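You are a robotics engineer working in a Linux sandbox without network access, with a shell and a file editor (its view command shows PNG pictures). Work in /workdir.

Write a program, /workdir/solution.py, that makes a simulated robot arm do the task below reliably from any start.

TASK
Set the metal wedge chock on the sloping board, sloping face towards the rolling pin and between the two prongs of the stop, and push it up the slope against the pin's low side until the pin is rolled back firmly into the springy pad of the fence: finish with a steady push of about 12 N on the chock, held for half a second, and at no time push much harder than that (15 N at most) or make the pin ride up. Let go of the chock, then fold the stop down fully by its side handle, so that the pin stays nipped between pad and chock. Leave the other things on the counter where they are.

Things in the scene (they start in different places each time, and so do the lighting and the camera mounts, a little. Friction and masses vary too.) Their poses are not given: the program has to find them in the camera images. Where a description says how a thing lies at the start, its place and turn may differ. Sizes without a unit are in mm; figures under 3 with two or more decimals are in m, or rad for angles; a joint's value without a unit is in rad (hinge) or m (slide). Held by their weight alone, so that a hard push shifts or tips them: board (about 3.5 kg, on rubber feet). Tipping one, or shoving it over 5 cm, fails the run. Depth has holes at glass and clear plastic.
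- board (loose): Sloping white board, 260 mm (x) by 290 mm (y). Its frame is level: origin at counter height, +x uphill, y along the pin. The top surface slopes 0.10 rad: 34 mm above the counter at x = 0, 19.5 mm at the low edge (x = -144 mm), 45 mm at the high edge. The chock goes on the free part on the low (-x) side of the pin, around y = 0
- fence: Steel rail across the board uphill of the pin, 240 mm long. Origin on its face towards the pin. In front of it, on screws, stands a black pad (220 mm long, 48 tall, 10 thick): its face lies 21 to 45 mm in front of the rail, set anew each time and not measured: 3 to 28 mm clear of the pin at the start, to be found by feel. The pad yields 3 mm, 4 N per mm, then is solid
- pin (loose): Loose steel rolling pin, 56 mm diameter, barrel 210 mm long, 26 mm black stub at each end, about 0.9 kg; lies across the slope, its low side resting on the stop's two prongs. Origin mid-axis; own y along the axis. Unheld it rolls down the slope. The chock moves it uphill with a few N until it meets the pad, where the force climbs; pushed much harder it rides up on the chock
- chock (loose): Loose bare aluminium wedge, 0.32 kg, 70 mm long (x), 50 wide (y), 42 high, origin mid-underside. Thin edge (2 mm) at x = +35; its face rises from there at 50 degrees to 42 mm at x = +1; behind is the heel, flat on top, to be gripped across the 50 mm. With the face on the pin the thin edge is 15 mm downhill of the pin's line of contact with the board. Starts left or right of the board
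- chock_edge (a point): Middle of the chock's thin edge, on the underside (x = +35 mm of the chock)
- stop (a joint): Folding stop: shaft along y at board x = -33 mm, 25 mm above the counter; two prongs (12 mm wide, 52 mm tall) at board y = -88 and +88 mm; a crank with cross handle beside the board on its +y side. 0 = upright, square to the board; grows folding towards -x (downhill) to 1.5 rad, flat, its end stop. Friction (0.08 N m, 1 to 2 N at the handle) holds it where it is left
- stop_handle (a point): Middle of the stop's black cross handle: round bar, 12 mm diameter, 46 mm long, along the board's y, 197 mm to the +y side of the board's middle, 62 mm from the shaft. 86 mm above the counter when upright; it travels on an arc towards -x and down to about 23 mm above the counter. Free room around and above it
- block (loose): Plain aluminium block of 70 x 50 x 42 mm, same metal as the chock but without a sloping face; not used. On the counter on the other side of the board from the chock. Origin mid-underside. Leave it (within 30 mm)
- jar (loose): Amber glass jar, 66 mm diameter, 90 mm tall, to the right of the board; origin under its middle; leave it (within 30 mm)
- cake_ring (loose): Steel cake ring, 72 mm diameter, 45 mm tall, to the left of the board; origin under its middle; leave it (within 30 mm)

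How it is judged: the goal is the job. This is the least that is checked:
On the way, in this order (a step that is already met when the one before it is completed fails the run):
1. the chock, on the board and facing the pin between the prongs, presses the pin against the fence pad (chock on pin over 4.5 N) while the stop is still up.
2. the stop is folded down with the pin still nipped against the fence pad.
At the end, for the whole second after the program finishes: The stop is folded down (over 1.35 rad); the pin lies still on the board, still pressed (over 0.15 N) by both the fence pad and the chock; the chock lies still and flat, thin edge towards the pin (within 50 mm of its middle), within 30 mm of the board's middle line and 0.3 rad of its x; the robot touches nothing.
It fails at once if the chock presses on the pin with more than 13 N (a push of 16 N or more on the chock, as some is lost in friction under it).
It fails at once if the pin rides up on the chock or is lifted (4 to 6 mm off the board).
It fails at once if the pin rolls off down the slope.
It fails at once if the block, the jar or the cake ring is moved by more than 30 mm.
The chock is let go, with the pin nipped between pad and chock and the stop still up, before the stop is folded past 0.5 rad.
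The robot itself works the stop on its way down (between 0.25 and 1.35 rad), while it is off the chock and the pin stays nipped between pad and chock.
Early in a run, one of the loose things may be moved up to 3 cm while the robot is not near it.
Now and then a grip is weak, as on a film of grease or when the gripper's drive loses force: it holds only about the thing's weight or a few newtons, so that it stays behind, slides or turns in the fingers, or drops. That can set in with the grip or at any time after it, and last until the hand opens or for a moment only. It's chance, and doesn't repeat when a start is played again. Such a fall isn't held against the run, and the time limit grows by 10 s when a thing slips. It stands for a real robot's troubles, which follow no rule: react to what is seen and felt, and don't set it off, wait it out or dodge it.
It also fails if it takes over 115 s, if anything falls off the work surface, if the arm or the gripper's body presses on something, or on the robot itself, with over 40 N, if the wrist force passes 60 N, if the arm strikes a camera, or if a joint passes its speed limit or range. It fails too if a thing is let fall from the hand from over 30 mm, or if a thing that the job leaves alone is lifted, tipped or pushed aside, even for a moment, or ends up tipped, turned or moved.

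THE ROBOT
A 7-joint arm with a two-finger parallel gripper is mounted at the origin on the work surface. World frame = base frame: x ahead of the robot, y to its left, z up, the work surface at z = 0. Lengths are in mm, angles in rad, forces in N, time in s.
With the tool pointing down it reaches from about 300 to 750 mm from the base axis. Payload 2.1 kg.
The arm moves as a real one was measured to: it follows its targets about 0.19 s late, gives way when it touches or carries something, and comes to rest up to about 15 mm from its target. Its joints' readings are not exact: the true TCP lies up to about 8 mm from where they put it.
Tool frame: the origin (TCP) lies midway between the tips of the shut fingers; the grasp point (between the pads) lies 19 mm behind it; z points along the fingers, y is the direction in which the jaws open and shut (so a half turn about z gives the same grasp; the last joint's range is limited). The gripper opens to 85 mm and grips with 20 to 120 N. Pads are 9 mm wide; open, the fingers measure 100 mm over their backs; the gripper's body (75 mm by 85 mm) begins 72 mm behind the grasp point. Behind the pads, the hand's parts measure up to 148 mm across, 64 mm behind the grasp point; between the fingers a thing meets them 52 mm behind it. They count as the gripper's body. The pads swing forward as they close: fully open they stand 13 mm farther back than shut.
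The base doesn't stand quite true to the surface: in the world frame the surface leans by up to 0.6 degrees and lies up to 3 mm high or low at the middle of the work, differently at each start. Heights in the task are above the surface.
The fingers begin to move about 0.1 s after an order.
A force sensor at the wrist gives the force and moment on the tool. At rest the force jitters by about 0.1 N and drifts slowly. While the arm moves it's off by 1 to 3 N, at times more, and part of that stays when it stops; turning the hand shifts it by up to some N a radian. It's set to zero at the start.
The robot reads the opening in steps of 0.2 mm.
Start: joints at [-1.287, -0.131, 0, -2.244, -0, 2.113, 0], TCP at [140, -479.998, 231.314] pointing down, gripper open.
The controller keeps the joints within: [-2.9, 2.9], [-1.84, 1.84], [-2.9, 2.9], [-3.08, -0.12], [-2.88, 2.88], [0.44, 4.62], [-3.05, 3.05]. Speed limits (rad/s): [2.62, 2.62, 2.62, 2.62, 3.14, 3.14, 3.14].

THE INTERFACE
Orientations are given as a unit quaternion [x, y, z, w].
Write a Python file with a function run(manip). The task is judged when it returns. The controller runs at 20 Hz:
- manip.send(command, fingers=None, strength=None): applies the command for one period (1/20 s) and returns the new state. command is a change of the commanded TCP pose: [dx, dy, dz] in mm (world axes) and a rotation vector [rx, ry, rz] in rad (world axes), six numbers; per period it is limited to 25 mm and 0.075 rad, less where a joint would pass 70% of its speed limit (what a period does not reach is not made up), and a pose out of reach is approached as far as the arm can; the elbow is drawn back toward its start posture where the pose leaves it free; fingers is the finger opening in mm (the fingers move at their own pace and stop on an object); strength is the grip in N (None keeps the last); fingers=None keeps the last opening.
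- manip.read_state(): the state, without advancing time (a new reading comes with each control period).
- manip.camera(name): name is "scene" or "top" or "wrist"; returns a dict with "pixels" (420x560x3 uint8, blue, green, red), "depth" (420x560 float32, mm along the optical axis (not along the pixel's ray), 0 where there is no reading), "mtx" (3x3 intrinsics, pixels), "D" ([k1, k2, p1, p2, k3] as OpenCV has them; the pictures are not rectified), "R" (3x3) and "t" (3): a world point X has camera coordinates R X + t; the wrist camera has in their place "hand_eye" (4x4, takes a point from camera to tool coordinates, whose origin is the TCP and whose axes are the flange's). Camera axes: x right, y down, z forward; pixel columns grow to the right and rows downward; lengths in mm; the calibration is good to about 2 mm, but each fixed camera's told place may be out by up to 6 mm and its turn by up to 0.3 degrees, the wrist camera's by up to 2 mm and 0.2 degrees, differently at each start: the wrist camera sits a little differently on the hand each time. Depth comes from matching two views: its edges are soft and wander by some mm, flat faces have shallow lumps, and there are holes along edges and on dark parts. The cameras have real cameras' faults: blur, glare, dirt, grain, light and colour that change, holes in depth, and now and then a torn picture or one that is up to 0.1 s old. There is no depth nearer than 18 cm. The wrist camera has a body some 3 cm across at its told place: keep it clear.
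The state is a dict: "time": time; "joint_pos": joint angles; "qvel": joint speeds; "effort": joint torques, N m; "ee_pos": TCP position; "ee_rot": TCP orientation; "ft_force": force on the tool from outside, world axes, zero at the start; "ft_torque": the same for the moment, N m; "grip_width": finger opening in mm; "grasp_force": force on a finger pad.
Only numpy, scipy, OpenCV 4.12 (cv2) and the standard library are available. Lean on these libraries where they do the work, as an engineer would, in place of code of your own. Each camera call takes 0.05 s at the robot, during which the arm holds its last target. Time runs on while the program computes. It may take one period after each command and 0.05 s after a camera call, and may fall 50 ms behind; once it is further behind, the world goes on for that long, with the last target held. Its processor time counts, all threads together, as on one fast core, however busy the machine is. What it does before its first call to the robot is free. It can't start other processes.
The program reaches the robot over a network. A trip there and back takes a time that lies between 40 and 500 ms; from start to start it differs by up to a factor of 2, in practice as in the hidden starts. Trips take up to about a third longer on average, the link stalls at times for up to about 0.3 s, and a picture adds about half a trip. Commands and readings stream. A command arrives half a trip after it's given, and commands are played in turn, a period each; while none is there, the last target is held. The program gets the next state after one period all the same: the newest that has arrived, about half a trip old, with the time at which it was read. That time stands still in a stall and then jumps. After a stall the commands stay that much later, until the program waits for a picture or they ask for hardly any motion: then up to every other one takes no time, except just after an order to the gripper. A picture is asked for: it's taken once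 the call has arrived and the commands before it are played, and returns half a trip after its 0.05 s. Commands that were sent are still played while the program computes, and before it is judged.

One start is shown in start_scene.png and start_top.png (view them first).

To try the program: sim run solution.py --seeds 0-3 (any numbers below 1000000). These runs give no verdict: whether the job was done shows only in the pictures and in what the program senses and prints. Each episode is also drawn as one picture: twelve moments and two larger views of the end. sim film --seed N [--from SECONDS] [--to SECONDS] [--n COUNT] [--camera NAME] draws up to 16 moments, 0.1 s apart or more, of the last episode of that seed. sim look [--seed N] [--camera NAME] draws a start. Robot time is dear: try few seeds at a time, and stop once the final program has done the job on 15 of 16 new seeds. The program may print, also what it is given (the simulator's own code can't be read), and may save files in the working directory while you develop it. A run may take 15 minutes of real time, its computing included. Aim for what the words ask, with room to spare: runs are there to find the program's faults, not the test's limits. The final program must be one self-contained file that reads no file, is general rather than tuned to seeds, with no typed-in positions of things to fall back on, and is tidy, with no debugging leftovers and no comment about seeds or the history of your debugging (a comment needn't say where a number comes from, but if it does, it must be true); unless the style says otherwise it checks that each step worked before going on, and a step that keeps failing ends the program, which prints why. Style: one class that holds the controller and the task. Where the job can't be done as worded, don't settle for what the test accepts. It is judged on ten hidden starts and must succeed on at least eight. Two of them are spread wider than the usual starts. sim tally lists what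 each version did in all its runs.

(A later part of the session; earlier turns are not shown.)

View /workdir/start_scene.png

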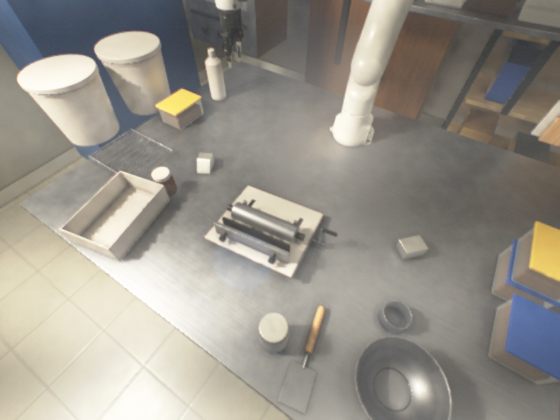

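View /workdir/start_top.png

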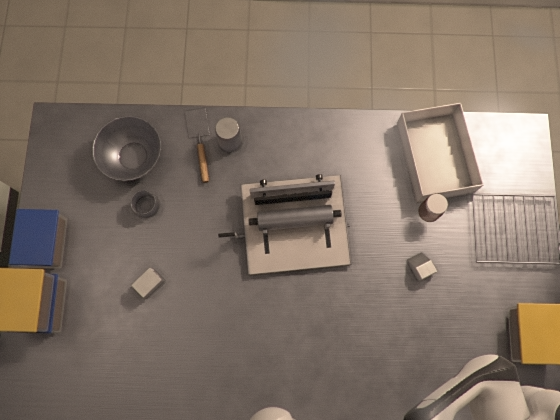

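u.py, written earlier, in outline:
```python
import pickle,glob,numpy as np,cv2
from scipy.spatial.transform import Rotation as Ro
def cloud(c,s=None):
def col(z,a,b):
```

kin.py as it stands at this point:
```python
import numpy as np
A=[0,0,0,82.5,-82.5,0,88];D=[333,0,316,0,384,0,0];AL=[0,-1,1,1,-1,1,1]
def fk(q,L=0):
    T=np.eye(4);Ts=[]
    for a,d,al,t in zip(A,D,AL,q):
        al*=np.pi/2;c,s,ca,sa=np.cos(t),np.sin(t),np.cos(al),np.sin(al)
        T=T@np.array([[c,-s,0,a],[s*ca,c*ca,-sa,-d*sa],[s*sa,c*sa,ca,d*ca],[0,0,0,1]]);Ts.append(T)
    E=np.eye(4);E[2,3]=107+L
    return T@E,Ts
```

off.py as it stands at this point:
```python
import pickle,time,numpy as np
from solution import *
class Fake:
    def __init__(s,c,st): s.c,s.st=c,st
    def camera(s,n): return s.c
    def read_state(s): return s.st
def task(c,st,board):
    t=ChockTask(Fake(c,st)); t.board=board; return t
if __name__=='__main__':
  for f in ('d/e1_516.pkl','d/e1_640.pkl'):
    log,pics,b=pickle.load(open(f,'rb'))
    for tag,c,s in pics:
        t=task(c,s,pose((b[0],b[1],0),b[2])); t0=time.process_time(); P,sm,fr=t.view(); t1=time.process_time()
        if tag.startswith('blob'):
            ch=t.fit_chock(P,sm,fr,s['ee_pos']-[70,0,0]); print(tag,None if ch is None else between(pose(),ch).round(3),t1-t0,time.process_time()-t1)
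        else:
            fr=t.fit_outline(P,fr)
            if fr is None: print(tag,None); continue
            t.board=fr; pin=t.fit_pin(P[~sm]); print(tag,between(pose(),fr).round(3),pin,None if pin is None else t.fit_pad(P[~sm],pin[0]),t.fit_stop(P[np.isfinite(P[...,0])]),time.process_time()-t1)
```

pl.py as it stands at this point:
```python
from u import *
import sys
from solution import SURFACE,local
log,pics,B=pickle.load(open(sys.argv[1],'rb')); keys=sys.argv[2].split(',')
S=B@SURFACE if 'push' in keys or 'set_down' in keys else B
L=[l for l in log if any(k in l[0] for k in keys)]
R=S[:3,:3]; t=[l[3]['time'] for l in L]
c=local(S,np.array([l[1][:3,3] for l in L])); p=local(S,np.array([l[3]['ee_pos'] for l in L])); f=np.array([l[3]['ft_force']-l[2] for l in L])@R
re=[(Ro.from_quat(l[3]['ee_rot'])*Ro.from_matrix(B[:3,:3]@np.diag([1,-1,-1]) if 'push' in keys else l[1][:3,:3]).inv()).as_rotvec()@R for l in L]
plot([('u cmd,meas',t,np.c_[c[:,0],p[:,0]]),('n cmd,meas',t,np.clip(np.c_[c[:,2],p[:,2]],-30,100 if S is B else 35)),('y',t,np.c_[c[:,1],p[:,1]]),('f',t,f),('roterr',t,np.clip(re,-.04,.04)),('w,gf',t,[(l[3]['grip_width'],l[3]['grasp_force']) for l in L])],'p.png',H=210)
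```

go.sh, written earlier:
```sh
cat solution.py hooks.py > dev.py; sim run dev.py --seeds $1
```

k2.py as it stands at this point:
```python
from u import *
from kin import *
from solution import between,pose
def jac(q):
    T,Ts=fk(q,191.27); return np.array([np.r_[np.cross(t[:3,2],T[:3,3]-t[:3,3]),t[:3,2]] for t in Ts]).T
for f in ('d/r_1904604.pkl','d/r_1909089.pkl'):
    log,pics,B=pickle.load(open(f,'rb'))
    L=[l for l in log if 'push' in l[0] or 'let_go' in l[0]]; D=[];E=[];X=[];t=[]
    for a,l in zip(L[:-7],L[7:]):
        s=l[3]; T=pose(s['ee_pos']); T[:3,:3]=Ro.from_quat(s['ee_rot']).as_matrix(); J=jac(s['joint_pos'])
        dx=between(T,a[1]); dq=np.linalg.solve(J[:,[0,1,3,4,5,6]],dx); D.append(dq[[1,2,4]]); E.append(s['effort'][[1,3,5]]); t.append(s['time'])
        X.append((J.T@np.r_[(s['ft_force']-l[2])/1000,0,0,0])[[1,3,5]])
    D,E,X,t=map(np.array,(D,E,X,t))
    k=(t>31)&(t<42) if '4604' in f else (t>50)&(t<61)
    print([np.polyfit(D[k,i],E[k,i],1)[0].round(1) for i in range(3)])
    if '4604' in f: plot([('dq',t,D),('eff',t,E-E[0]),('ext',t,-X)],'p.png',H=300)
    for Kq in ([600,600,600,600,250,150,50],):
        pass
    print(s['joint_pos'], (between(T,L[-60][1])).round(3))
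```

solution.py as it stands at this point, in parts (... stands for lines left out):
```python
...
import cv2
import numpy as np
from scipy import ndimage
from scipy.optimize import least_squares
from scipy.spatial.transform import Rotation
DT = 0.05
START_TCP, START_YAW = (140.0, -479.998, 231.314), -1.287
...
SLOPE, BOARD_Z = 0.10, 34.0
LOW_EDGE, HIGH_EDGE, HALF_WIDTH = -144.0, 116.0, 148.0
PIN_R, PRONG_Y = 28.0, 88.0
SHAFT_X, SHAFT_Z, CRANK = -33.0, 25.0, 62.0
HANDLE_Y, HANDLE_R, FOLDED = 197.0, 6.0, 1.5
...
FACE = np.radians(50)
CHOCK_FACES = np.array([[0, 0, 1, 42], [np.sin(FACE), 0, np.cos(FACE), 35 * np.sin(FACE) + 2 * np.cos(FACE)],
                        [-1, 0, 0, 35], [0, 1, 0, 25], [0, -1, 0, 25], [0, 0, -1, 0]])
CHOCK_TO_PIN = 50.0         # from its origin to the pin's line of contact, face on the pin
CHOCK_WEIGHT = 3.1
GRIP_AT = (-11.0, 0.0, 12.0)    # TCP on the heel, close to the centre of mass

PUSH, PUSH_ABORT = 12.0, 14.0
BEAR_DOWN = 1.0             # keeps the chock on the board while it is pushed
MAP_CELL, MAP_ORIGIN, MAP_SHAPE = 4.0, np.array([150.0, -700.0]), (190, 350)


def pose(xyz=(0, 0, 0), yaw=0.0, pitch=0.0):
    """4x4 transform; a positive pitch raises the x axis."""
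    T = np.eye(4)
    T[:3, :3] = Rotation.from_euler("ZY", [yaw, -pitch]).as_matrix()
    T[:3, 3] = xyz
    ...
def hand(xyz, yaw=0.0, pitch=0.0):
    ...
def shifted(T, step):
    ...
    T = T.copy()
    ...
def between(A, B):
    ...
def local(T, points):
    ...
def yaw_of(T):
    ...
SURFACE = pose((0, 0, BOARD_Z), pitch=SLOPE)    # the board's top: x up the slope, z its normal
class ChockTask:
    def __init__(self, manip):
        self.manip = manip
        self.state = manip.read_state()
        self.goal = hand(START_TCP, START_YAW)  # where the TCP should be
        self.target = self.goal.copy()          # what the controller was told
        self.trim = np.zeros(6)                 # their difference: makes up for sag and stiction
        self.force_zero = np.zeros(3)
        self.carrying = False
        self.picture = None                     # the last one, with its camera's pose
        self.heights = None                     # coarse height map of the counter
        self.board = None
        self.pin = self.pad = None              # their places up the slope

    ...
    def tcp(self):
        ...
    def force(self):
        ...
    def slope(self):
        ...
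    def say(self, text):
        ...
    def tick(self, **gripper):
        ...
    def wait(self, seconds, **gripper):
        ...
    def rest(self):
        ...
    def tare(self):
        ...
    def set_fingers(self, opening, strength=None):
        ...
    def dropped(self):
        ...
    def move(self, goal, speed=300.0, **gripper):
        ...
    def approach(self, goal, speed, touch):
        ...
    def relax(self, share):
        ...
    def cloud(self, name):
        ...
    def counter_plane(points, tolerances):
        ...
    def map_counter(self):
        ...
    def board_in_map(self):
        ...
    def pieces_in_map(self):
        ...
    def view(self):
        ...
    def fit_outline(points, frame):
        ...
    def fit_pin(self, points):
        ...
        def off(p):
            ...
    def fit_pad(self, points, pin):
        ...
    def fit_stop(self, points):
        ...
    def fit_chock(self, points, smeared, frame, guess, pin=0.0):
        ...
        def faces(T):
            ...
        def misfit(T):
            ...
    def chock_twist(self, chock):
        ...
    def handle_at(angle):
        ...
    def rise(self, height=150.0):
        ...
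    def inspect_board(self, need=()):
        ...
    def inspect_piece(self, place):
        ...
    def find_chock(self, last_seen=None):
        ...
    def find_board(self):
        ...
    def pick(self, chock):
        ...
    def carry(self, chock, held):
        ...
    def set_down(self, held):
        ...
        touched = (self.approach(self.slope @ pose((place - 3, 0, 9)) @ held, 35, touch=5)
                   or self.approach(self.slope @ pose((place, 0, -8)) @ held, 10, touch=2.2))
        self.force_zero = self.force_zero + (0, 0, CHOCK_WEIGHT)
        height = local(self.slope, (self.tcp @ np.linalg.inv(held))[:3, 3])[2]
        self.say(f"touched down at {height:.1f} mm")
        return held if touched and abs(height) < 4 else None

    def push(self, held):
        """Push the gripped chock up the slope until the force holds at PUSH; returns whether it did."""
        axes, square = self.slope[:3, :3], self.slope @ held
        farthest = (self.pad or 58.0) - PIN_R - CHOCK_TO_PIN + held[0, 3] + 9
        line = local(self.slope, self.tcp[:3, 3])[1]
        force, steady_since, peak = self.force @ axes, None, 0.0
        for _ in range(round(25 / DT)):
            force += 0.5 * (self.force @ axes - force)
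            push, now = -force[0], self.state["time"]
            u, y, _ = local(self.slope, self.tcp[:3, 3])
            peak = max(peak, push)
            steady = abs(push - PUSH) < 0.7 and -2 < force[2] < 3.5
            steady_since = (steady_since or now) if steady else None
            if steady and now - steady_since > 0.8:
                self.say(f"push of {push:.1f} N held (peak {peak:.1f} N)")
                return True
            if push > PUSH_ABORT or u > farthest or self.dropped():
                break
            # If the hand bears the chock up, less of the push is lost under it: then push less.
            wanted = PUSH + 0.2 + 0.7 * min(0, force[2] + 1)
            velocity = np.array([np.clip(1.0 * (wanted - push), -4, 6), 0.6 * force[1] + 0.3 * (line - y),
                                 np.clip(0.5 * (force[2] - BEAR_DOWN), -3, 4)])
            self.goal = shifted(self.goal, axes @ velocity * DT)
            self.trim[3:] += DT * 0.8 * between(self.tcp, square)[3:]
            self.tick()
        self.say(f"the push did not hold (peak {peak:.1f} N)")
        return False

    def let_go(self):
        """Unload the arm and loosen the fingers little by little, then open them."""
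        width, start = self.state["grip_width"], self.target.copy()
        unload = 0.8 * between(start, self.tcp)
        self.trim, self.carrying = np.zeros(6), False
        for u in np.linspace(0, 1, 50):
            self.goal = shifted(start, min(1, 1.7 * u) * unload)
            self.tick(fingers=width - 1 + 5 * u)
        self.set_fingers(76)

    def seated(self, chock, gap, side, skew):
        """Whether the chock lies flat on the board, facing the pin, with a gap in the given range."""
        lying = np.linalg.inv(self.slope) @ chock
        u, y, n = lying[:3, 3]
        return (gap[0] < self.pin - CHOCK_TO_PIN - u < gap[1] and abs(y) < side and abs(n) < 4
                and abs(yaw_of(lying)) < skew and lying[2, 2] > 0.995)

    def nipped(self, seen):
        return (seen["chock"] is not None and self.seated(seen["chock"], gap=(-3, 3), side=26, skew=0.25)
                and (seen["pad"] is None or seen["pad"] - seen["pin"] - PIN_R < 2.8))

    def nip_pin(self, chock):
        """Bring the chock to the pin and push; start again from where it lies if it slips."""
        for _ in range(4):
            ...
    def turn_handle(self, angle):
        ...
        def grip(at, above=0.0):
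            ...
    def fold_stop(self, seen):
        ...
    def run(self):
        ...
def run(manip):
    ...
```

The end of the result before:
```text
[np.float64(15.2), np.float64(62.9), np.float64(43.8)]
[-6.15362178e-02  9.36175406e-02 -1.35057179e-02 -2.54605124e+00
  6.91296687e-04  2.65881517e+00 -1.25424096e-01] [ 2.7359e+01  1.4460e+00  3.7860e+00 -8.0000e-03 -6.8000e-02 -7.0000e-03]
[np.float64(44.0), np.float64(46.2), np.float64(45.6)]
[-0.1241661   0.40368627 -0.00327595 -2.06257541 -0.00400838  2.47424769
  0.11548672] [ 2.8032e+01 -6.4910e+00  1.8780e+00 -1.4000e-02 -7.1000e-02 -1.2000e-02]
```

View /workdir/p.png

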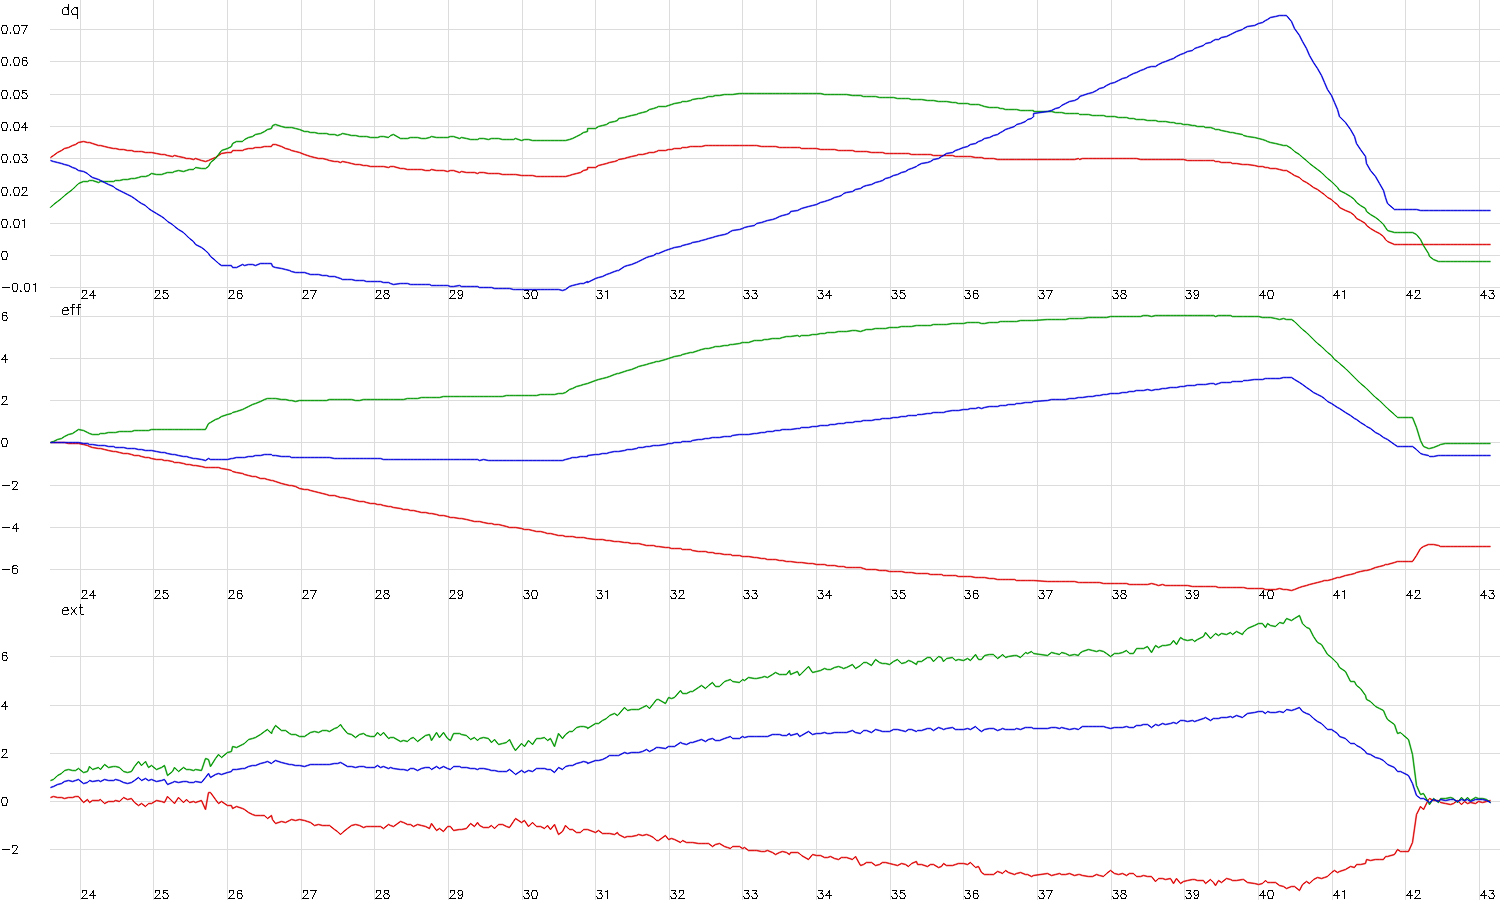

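```bash
cd /workdir; cat > k3.py <<'E'
from u import *
from kin import *
from solution import between,pose,SURFACE
def jac(q,L=191.27):
    T,Ts=fk(q,L); return np.array([np.r_[np.cross(t[:3,2],T[:3,3]-t[:3,3]),t[:3,2]] for t in Ts]).T
rows=[];ys=[];Q=[]
for f,a0,a1 in (('d/r_1904604.pkl',31,41.8),('d/r_1909089.pkl',49.5,61.3)):
    log,pics,B=pickle.load(open(f,'rb'))
    L=[l for l in log if 'push' in l[0] or 'let_go' in l[0]]; R=[];E=[]
    for a,l in zip(L[:-7],L[7:]):
        s=l[3]
        if not a0<s['time']<a1: continue
        T=pose(s['ee_pos']); T[:3,:3]=Ro.from_quat(s['ee_rot']).as_matrix(); J=jac(s['joint_pos'])
        dq=np.insert(np.linalg.solve(J[:,[0,1,3,4,5,6]],between(T,a[1])),2,0); Jf=jac(s['joint_pos'],0); Jf[:3]/=1000
        R.append(np.c_[Jf[:3].T@Jf[:3]@dq,Jf[3:].T@Jf[3:]@dq,np.diag(dq)[:,[1,3,5]]][[1,3,5]]); E.append(s['effort'][[1,3,5]])
    R=np.array(R);E=np.array(E); rows.append((R-R.mean(0)).reshape(-1,5)); ys.append((E-E.mean(0)).ravel()); Q.append((s['joint_pos'],B))
R=np.vstack(rows);y=np.concatenate(ys); p=np.linalg.lstsq(R,y,rcond=None)[0]; print(p,(R@p-y).std(),y.std())
for q,B in Q:
    Jf=jac(q,0);Jf[:3]/=1000; J=jac(q);J[:3]/=1000
    K=Jf.T@np.diag([p[0]]*3+[p[1]]*3)@Jf+np.diag([40,p[2],50,p[3],35,p[4],10]); C=J@np.linalg.inv(K)@J.T
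    S=(B@SURFACE)[:3,:3]; S6=np.kron(np.eye(2),S); C=S6.T@C@S6; C[:3]*=1000; print(C[:,:3].T.round(4))
E
python3 k3.py
```

```text
[514.58328265   6.30587884  36.62708046   9.17211167  31.36363349] 0.07258816346216161 1.1092951127696253
[[ 3.0589e+00 -1.5170e-01  7.4030e-01 -7.0000e-04 -6.2000e-03  2.0000e-04]
 [-1.5170e-01  1.9055e+00 -9.7100e-02  1.5000e-03  6.0000e-04  8.0000e-04]
 [ 7.4030e-01 -9.7100e-02  1.1849e+00 -3.0000e-04 -2.1000e-03  0.0000e+00]]
[[ 3.0408e+00  6.9300e-02  6.2210e-01  4.0000e-04 -6.4000e-03 -1.0000e-04]
 [ 6.9300e-02  2.3533e+00  7.9400e-02  2.8000e-03 -4.0000e-04  0.0000e+00]
 [ 6.2210e-01  7.9400e-02  1.4041e+00  2.0000e-04 -1.7000e-03 -0.0000e+00]]
```

```bash
cd /workdir; cat > nip.py <<'E'
# residual pad compression: rear edge of the pad's top relative to the rail, sub-pixel, first look against later looks
import sys
from off import *
def profiles(f):
    log,pics,B=pickle.load(open(f,'rb')); out=[]
    for n,c,s,b in pics:
        if n!='wrist' or b is None: continue
        p=local(b,s['ee_pos'])
        if np.linalg.norm(p[:2]-(30,30))>30 or abs(p[2]-165)>15: continue
        t=task(c,s,b); P,sm,fr=t.view(); fr=t.fit_outline(P,fr)
        if fr is None: continue
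        t.board=fr; pin=t.fit_pin(P[~sm])
        if pin is None: continue
        pad=t.fit_pad(P[~sm],pin[0]); g=cv2.cvtColor(c['pixels'],6).astype(np.float32)
        u,y=np.meshgrid(np.arange(-40,100,.1),np.arange(-45,45,1.),indexing='ij')
        W=np.stack([u-pin[2]*y,y,np.full_like(u,50)],-1).reshape(-1,3)
        px=cv2.projectPoints(local(np.linalg.inv(t.slope)@t.picture[1],W),np.zeros(3),np.zeros(3),c['mtx'],c['D'])[0].reshape(*u.shape,2)
        out.append((s['time'],u[:,0],ndimage.map_coordinates(g,(px[...,1],px[...,0]),order=3).mean(1),pin[0],pad))
    return out
def shift(a,b,u,lo,hi):
    k=(u>lo)&(u<hi); da,db=[ndimage.gaussian_filter1d(v,4,order=1) for v in(a,b)]; S=np.arange(-30,31)
    return .1*S[np.argmax([np.corrcoef(da[k],np.roll(db,-s)[k])[0,1] for s in S])]
if __name__=='__main__':
    from u import plot
    ser=[]
    for f in sys.argv[1:]:
        o=profiles(f); u=o[0][1]; pad=o[0][4]; ser.append((f,u/10,np.array([x[2] for x in o]).T))
        print(f,'pad0 %.1f'%pad,[('%.0fs pad-rail %.1f depth %.1f'%(x[0],shift(o[0][2],x[2],u,pad+6,pad+14)-shift(o[0][2],x[2],u,74,92),x[4]-pad)) for x in o[1:] if x[4]])
    plot(ser[:5],'p.png',H=300)
E
python3 nip.py d/r_1857576.pkl d/r_1909089.pkl d/r_1904604.pkl
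```

View /workdir/p.png

```text
d/r_1857576.pkl pad0 48.6 ['32s pad-rail 0.0 depth -0.0', '65s pad-rail 0.8 depth 0.8', '85s pad-rail 1.1 depth 1.0']
d/r_1909089.pkl pad0 41.7 ['44s pad-rail 0.4 depth 0.6', '66s pad-rail 1.1 depth 0.8', '84s pad-rail 1.0 depth 1.2']
d/r_1904604.pkl pad0 53.9 ['46s pad-rail 1.0 depth 0.4', '63s pad-rail 1.0 depth 0.5']
```

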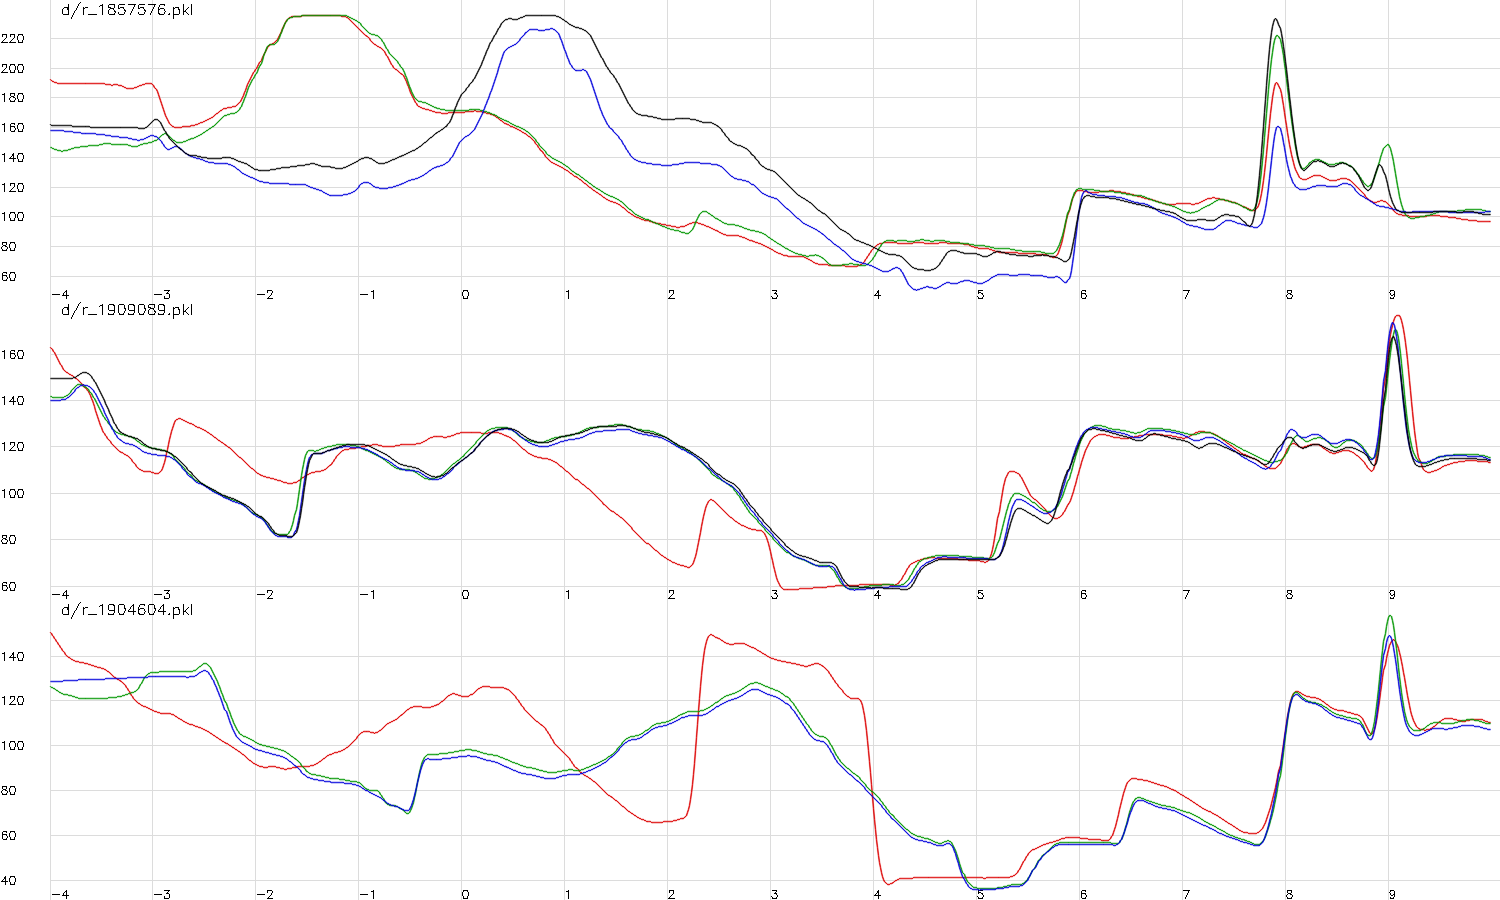

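```bash
cd /workdir; cat > ed.py <<'E'
s=open('solution.py').read()
def rep(a,b):
    global s
    assert s.count(a)==1,a
    s=s.replace(a,b)
def cut(a,b,new):
    global s
    i=s.index(a); j=s.index(b,i); s=s[:i]+new+s[j:]
def save(): open('solution.py','w').write(s)
E
python3 - <<'E'
from ed import *
rep('''BEAR_DOWN = 1.0             # keeps the chock on the board while it is pushed
''','''BEAR_DOWN = 1.0                 # keeps the chock on the board while it is pushed
GIVE_DOWN, GIVE_PITCH = 0.23, 0.002     # how the hand sinks and pitches per mm that it gives way to the push
''')
cut('    def push(self, held):','    def seated','''    def push(self, held):
        """Push the gripped chock up the slope until the force holds at PUSH; returns whether it did."""
        axes, square = self.slope[:3, :3], self.slope @ held
        farthest = self.pad - PIN_R - CHOCK_TO_PIN + held[0, 3] + 11    # past this the fingers are slipping
        line = local(self.slope, self.tcp[:3, 3])[1]
        give = between(self.tcp, self.target)[:3] @ axes[:, 0]
        force, steady_since, peak = self.force @ axes, None, 0.0
        for _ in range(round(20 / DT)):
            force += 0.5 * (self.force @ axes - force)
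            push, now = -force[0], self.state["time"]
            u, y, _ = local(self.slope, self.tcp[:3, 3])
            peak = max(peak, push)
            steady = abs(push - PUSH) < 0.6 and -2 < force[2] < 3.5
            steady_since = (steady_since or now) if steady else None
            if steady and now - steady_since > 0.8:
                self.say(f"push of {push:.1f} N held (peak {peak:.1f} N)")
                return True
            if push > PUSH_ABORT or u > farthest or self.dropped():
                break
            # If the hand bears the chock up, less of the push is lost under it: then push less.
            wanted = PUSH + 0.15 + 0.7 * min(0, force[2] + 1)
            step = DT * np.array([np.clip(1.6 * (wanted - push), -5, 8), 0.8 * force[1] + 0.3 * (line - y),
                                  np.clip(0.6 * (force[2] - BEAR_DOWN), -3, 4)])
            more_give = between(self.tcp, self.target)[:3] @ axes[:, 0] - give
            give += more_give
            self.goal = shifted(self.goal, axes @ (step + (0, 0, GIVE_DOWN * more_give)))
            self.trim[3:] -= GIVE_PITCH * more_give * axes[:, 1]
            if push < 7:    # under load the joints stick, and the trim would only wind up
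                self.trim[3:] += DT * 0.8 * between(self.tcp, square)[3:]
            self.tick()
        self.say(f"the push did not hold (peak {peak:.1f} N)")
        return False

    def let_go(self):
        """Unload the arm and let the grip fade out, then open the fingers."""
        width, start = self.state["grip_width"] - 0.3, self.target.copy()
        unload = 0.8 * between(start, self.tcp) - np.r_[3 * self.slope[:3, 2], 0, 0, 0]
        self.trim, self.carrying = np.zeros(6), False
        for seconds in np.arange(DT, 5, DT):
            self.goal = shifted(start, min(1, seconds / 1.2) * unload)
            width += DT * np.clip(0.03 * self.state["grasp_force"], 0.35, 2.5)
            self.tick(fingers=width)
            if seconds > 1.6 and self.state["grasp_force"] < 0.3:
                break
        self.set_fingers(76)

''')
rep("self.pin = self.pad = None              # their places up the slope","self.pin, self.pad = 0.0, PIN_R + 28    # places up the slope; at their limits until seen")
save()
E
sh go.sh 4-7
```

```text
seed 4: ran (60.34 s, 0.75 s of it while the program computed)
  peaks (forces smoothed over 0.04 s; joint_speed as a share of its limit): {'wrist_N': 11.47, 'joint_speed': 0.27}
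  printed:
    [  6.2 s]   board [587.2  71.5  -1.2] -0.246 seen {'pin': -0.448, 'lift': 0.556, 'skew': 0.004, 'pad': 42.763, 'stop': -0.0} chock None
    [ 10.2 s]   twist -0.0140
    [ 10.2 s] chock at [ 481. -383.    1.], heading -0.08
    [ 20.6 s]   twist 0.0175
    [ 23.3 s] touched down at 2.0 mm
    [ 32.1 s] push of 11.8 N held (peak 11.8 N)
    [ 40.4 s]   twist 0.0280
    [ 40.4 s]   board [587.   71.7  -0.8] -0.241 seen {'pin': 13.775, 'lift': 0.635, 'skew': -0.002, 'pad': 43.458, 'stop': -0.01} chock [-36.266, -4.437, 0.0, 0.0, -0.0, 0.006]
    [ 58.8 s]   twist 0.0140
    [ 58.8 s]   board [587.2  72.4  -0.7] -0.243 seen {'pin': 13.672, 'lift': 0.658, 'skew': 0.001, 'pad': 42.966, 'stop': 1.5} chock [-36.4, -4.937, 0.0, 0.0, 0.0, 0.009]
    [ 58.8 s] done: the pin is nipped and the stop is down
    d/r_1930287.pkl
seed 5: ran (77.82 s, 1.15 s of it while the program computed)
  peaks (forces smoothed over 0.04 s; joint_speed as a share of its limit): {'wrist_N': 11.98, 'joint_speed': 0.32}
  printed:
    [  5.9 s]   board [617.5 -58.8  -1.2] -0.126 seen {'pin': -1.924, 'lift': -0.242, 'skew': -0.0, 'pad': 53.993, 'stop': 0.03} chock None
    [  9.2 s]   twist -0.0175
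    [  9.2 s] chock at [ 471. -372.   -3.], heading -0.07
    [ 15.4 s] the chock is not in the hand as it should be
    [ 18.8 s]   twist -0.0175
    [ 18.8 s] chock at [ 474. -375.   -3.], heading -0.08
    [ 27.7 s]   twist -0.0210
    [ 31.3 s] touched down at 6.3 mm
    [ 31.3 s] the chock is not in the hand as it should be
    [ 34.8 s]   twist 0.0105
    [ 34.8 s]   board [617.2 -58.2  -0.8] -0.126 seen {'pin': -1.81, 'lift': -0.219, 'skew': 0.002, 'pad': 54.077, 'stop': 0.02} chock [-65.607, -3.827, -0.0, -0.0, -0.0, 0.017]
    [ 34.8 s] chock at [552. -54.  26.], heading -0.11
    [ 51.0 s] push of 11.7 N held (peak 11.7 N)
    [ 58.0 s]   twist 0.0000
    [ 58.0 s]   board [617.5 -58.6  -0.8] -0.124 seen {'pin': 25.267, 'lift': -0.085, 'skew': -0.003, 'pad': 54.374, 'stop': 0.03} chock [-24.432, -4.686, 0.0, -0.0, 0.0, 0.002]
    [ 76.2 s]   twist 0.0000
    [ 76.2 s]   board [617.5 -58.2  -0.7] -0.126 seen {'pin': 25.287, 'lift': -0.162, 'skew': 0.001, 'pad': 54.305, 'stop': 1.51} chock [-24.391, -4.593, -0.0, 0.0, -0.0, 0.003]
    [ 76.2 s] done: the pin is nipped and the stop is down
    d/r_1937103.pkl
seed 6: ran (57.39 s, 0.59 s of it while the program computed)
  peaks (forces smoothed over 0.04 s; joint_speed as a share of its limit): {'wrist_N': 11.56, 'joint_speed': 0.3}
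  printed:
    [  6.3 s]   board [624.2  69.3   3.7] -0.041 seen {'pin': -1.483, 'lift': 0.043, 'skew': 0.001, 'pad': 34.957, 'stop': 0.02} chock None
    [  9.3 s]   twist -0.0210
    [  9.3 s] chock at [458. 389.   5.], heading 0.47
    [ 19.5 s]   twist 0.0000
    [ 23.2 s] touched down at 1.3 mm
    [ 31.1 s] push of 11.6 N held (peak 11.7 N)
    [ 37.6 s]   twist 0.0210
    [ 37.6 s]   board [623.5  68.2   4. ] -0.046 seen {'pin': 6.434, 'lift': 0.063, 'skew': 0.006, 'pad': 35.858, 'stop': 0.02} chock [-43.465, -0.513, -0.0, 0.0, 0.0, 0.022]
    [ 55.8 s]   twist 0.0140
    [ 55.8 s]   board [623.8  69.5   4.2] -0.041 seen {'pin': 6.118, 'lift': 0.009, 'skew': 0.002, 'pad': 35.801, 'stop': 1.51} chock [-43.856, -1.074, 0.0, -0.0, -0.0, 0.014]
    [ 55.8 s] done: the pin is nipped and the stop is down
    d/r_1930074.pkl
seed 7: ran (61.67 s, 0.77 s of it while the program computed)
  peaks (forces smoothed over 0.04 s; joint_speed as a share of its limit): {'wrist_N': 11.71, 'joint_speed': 0.28}
  printed:
    [  5.7 s]   board [642.8  -2.1   2.8] -0.285 seen {'pin': -1.73, 'lift': -0.107, 'skew': 0.0, 'pad': 50.843, 'stop': 0.02} chock None
    [  9.2 s]   twist 0.0105
    [  9.2 s] chock at [ 471. -412.   -1.], heading 0.47
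    [ 20.5 s]   twist 0.0070
    [ 23.4 s] touched down at 2.1 mm
    [ 33.4 s] push of 11.6 N held (peak 11.7 N)
    [ 41.4 s]   twist 0.0035
    [ 41.4 s]   board [642.7  -2.4   3.3] -0.283 seen {'pin': 22.19, 'lift': -0.081, 'skew': -0.0, 'pad': 51.359, 'stop': 0.02} chock [-27.888, -3.209, -0.0, -0.0, -0.0, 0.02]
    [ 60.1 s]   twist 0.0315
    [ 60.1 s]   board [642.6  -2.7   3.5] -0.285 seen {'pin': 22.42, 'lift': -0.054, 'skew': 0.001, 'pad': 51.628, 'stop': 1.51} chock [-27.469, -3.81, 0.0, 0.0, 0.0, 0.032]
    [ 60.1 s] done: the pin is nipped and the stop is down
    d/r_1930767.pkl
seed 4 drawn, picture: /workdir/pics/film_13_4.png
seed 5 drawn, picture: /workdir/pics/film_13_5.png
seed 6 drawn, picture: /workdir/pics/film_13_6.png
seed 7 drawn, picture: /workdir/pics/film_13_7.png
4 run
```

```bash
cd /workdir; python3 nip.py d/r_1930287.pkl d/r_1937103.pkl d/r_1930074.pkl d/r_1930767.pkl;  python3 pl.py d/r_1930767.pkl push,let_go; cp p.png p1.png; python3 pl.py d/r_1930767.pkl turn_handle; sim film --seed 5 --from 12 --to 33 --n 16 --camera wrist
```

View /workdir/p1.png

View /workdir/p.png

```text
d/r_1930287.pkl pad0 42.8 ['40s pad-rail -0.3 depth 0.7', '59s pad-rail 0.1 depth 0.2']
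d/r_1937103.pkl pad0 54.0 ['35s pad-rail 0.1 depth 0.1', '58s pad-rail 0.9 depth 0.4', '76s pad-rail 0.8 depth 0.3']
d/r_1930074.pkl pad0 35.0 ['38s pad-rail 0.4 depth 0.9', '56s pad-rail 0.3 depth 0.8']
d/r_1930767.pkl pad0 50.8 ['41s pad-rail 0.5 depth 0.5', '60s pad-rail 0.5 depth 0.8']
picture: /workdir/pics/part_3_5.png
```

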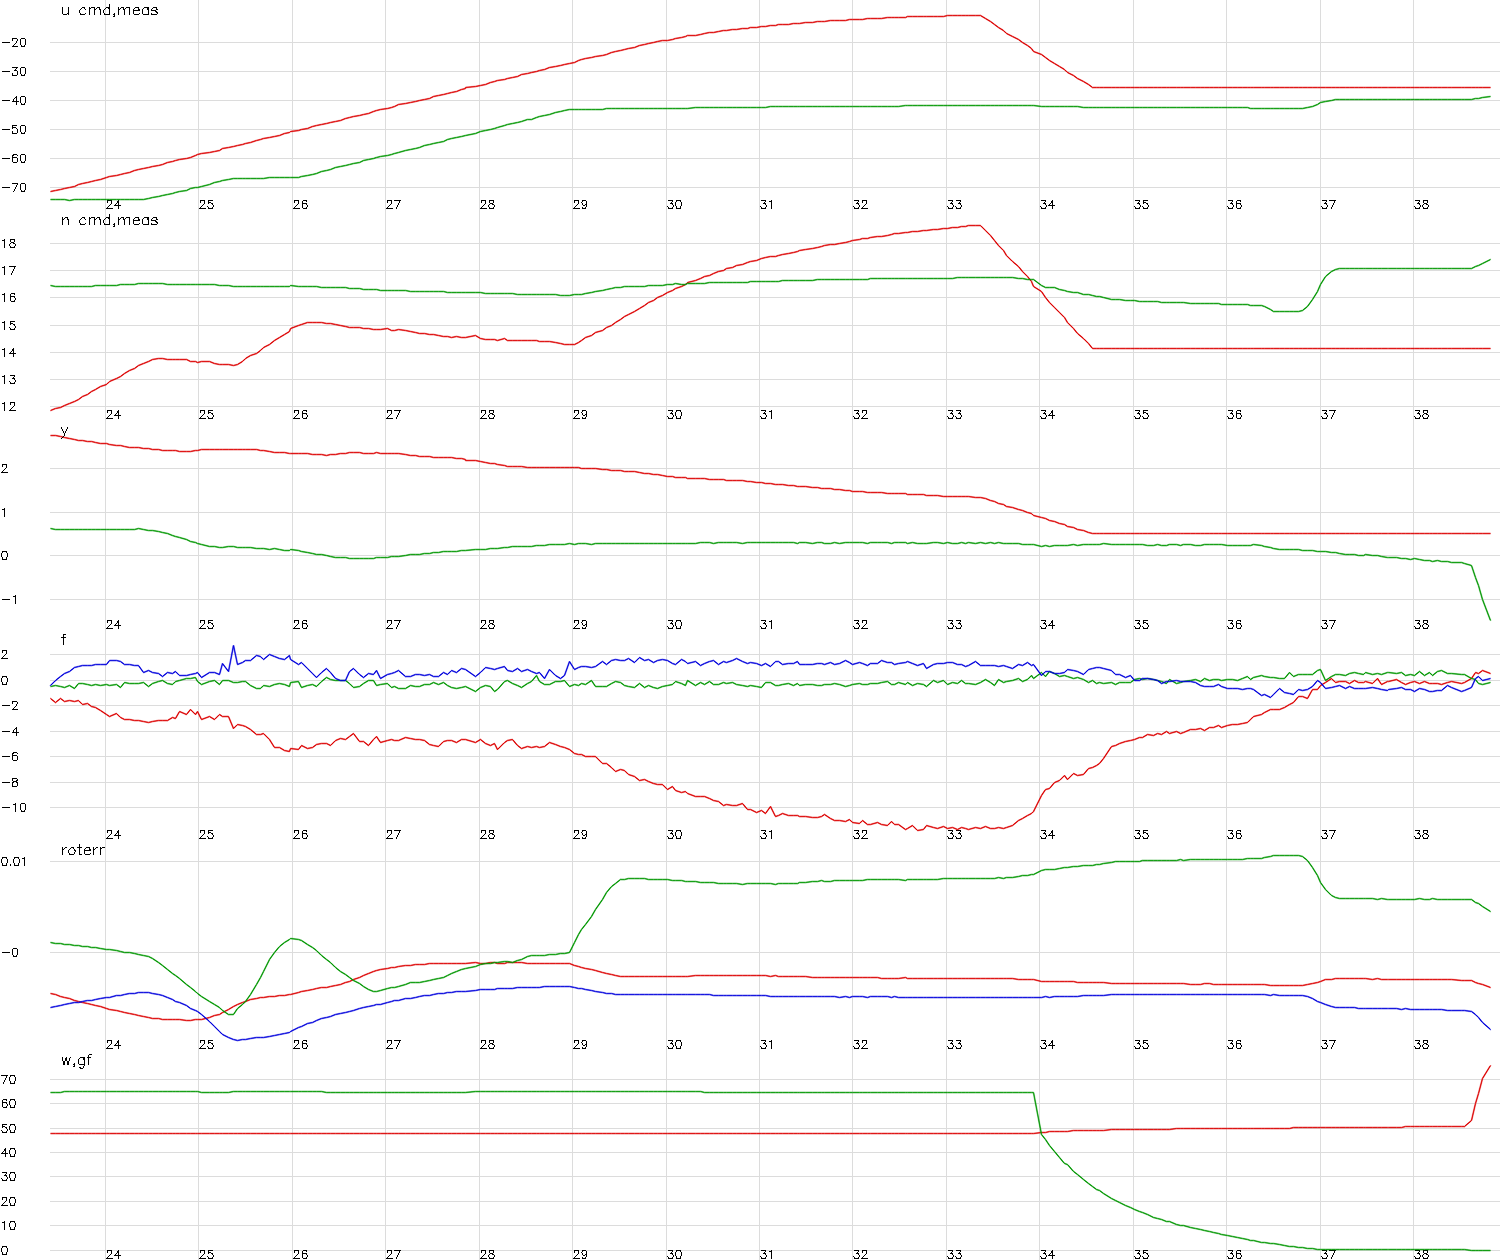

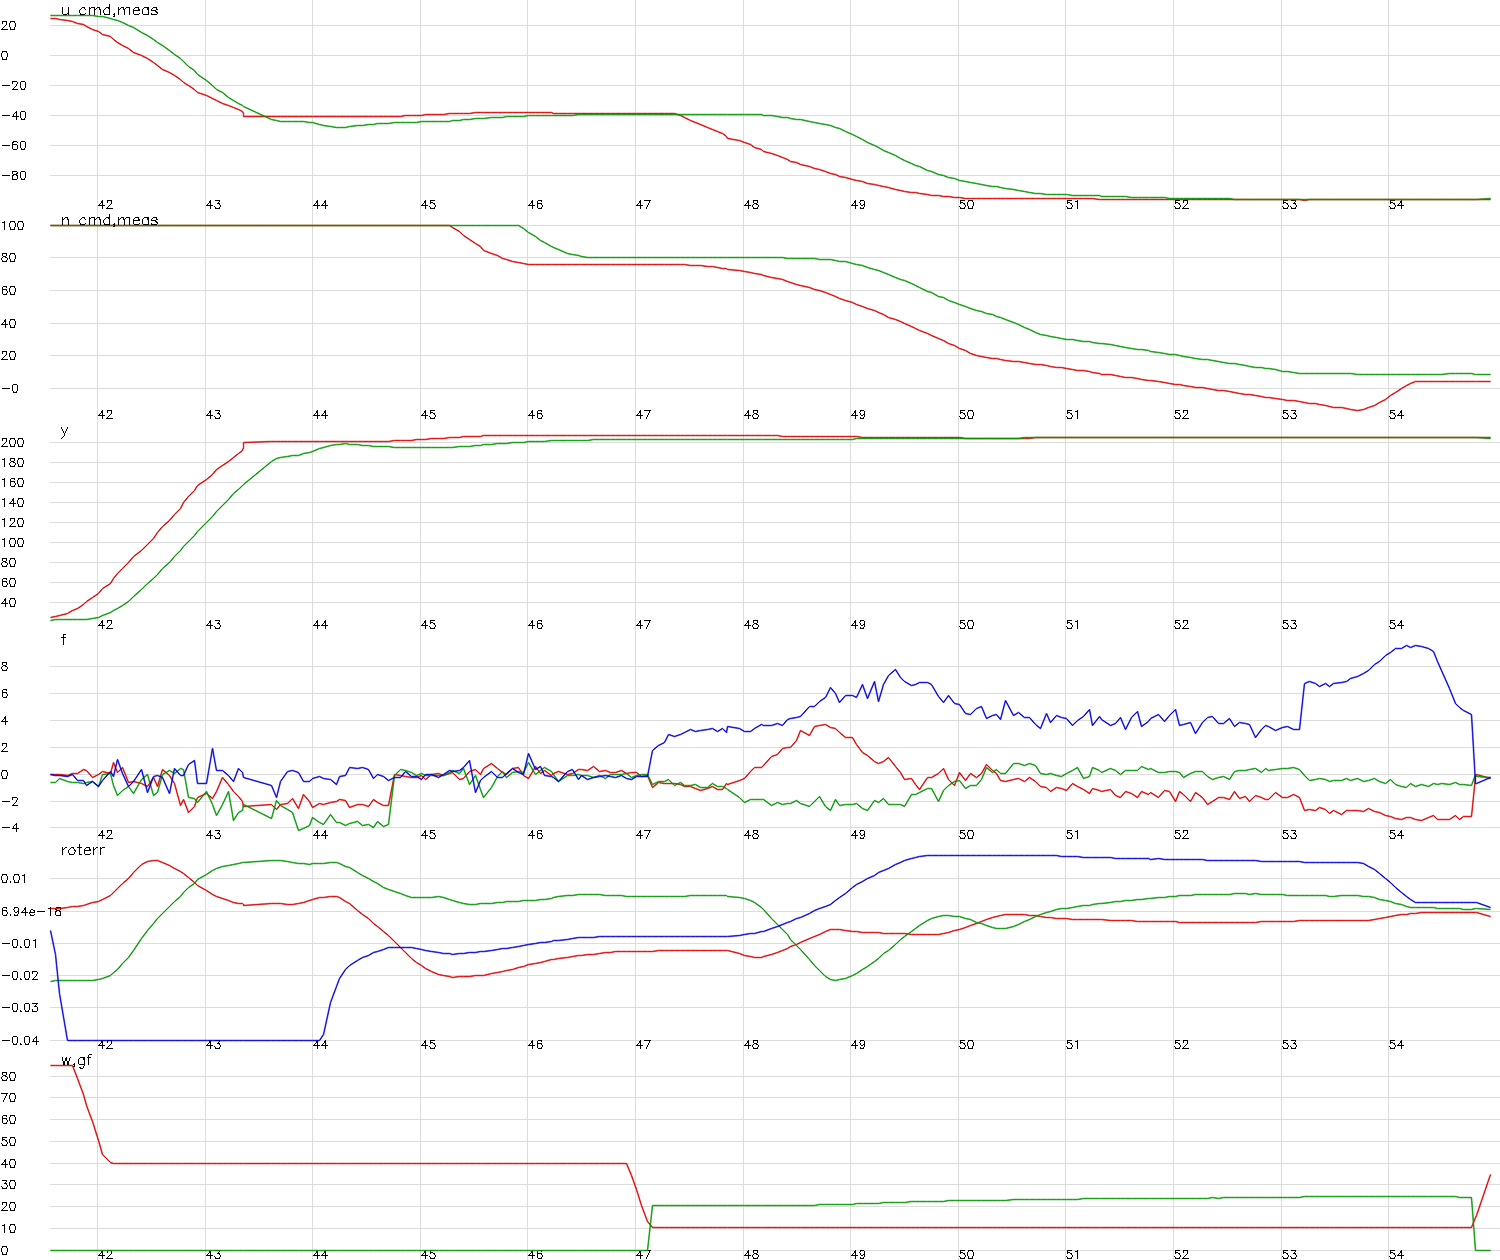

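View /workdir/pics/part_3_5.png

```bash
cd /workdir; cat > fz.py <<'E'
import sys
from u import *
from solution import SURFACE,local
for f in sys.argv[1:]:
    log,pics,B=pickle.load(open(f,'rb')); S=B@SURFACE; R=S[:3,:3]
    i=[k for k,l in enumerate(log) if 'let_go' in l[0]][-1]; j=[k for k,l in enumerate(log) if 'push' in l[0]][-1]; p=[k for k,l in enumerate(log) if 'pick' in l[0]][-1]
    after=np.mean([l[3]['ft_force'] for l in log[i-1:i+6]],0)
    a=j
    while 'push' in log[a-1][0]: a-=1
    F=np.array([(l[3]['ft_force']-l[2])@R for l in log[a:j+1]]); U=np.array([local(S,l[3]['ee_pos'])[0] for l in log[a:j+1]])
    k=(U>U[-1]-6)&(U<U[-1]-2.5)
    print(f,'zero err',((after-log[j][2])@R).round(2),'z err with pick zero %.2f'%(after-log[p][2])[2],'slide',F[k].mean(0).round(1) if k.any() else '','end',F[-10:].mean(0).round(1),'Fn range',F[:,2].min().round(1),F[:,2].max().round(1))
E
python3 fz.py d/r_1909089.pkl d/r_1904604.pkl d/r_1930287.pkl d/r_1937103.pkl d/r_1930074.pkl d/r_1930767.pkl
```

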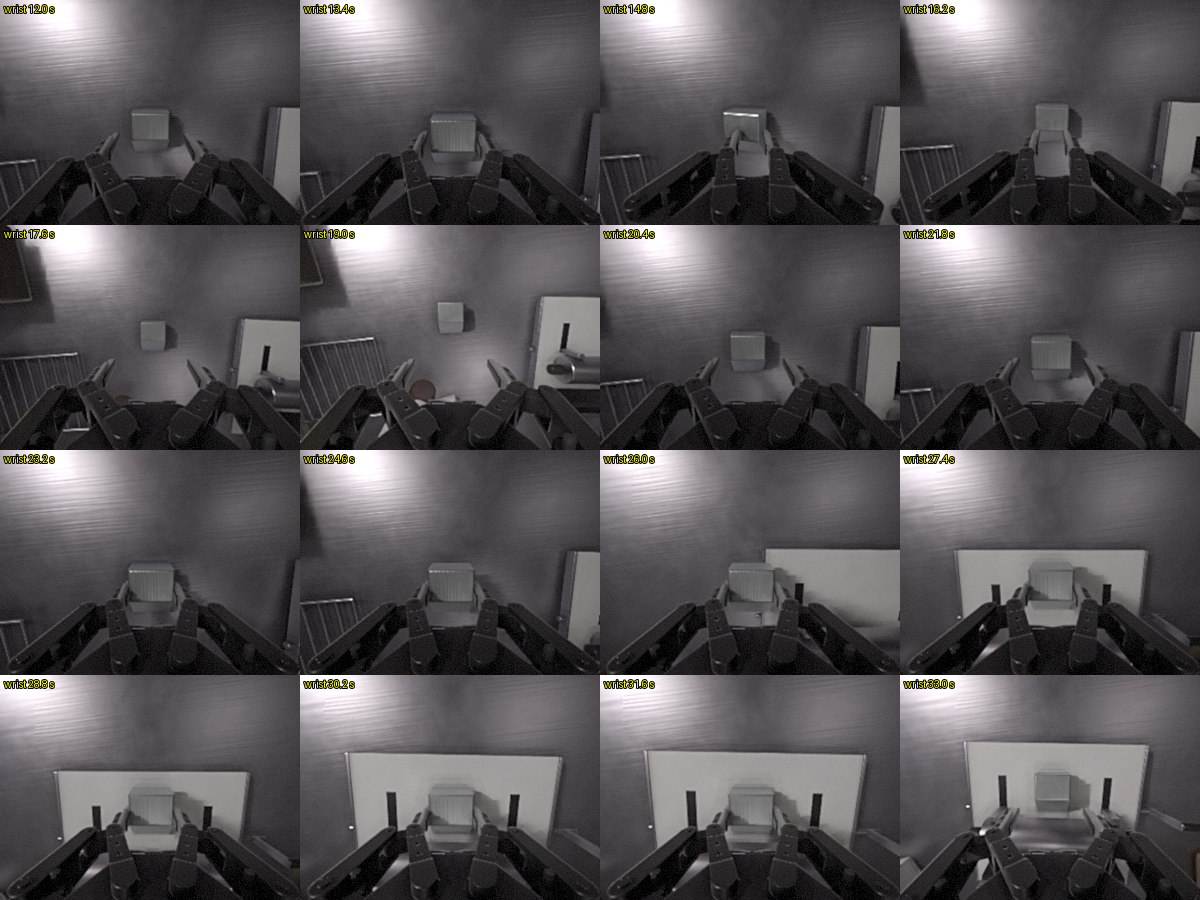

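```text
d/r_1909089.pkl zero err [-0.13  0.53  0.09] z err with pick zero 0.07 slide  end [-12.2   1.4   1.7] Fn range 0.5 4.0
d/r_1904604.pkl zero err [-0.01  0.36  0.02] z err with pick zero 0.12 slide [-4.5 -0.1  1.3] end [-12.1  -0.4   1.9] Fn range -0.1 5.1
d/r_1930287.pkl zero err [-0.09 -0.01 -0.36] z err with pick zero -0.21 slide [-5.   0.1  0.8] end [-11.8  -0.3   1. ] Fn range -2.2 4.4
d/r_1937103.pkl zero err [-0.22  0.15  0.13] z err with pick zero 0.10 slide [-5.3  0.1  0.8] end [-11.7   0.    1.4] Fn range -3.2 5.6
d/r_1930074.pkl zero err [-0.32 -0.09 -0.26] z err with pick zero -0.68 slide [-6.2 -0.6  2.3] end [-11.6   0.    1.4] Fn range -2.2 3.3
d/r_1930767.pkl zero err [ 0.36 -0.15  0.04] z err with pick zero 0.07 slide [-5.2 -0.2  0.7] end [-11.6  -0.2   1.3] Fn range -0.4 2.8
```

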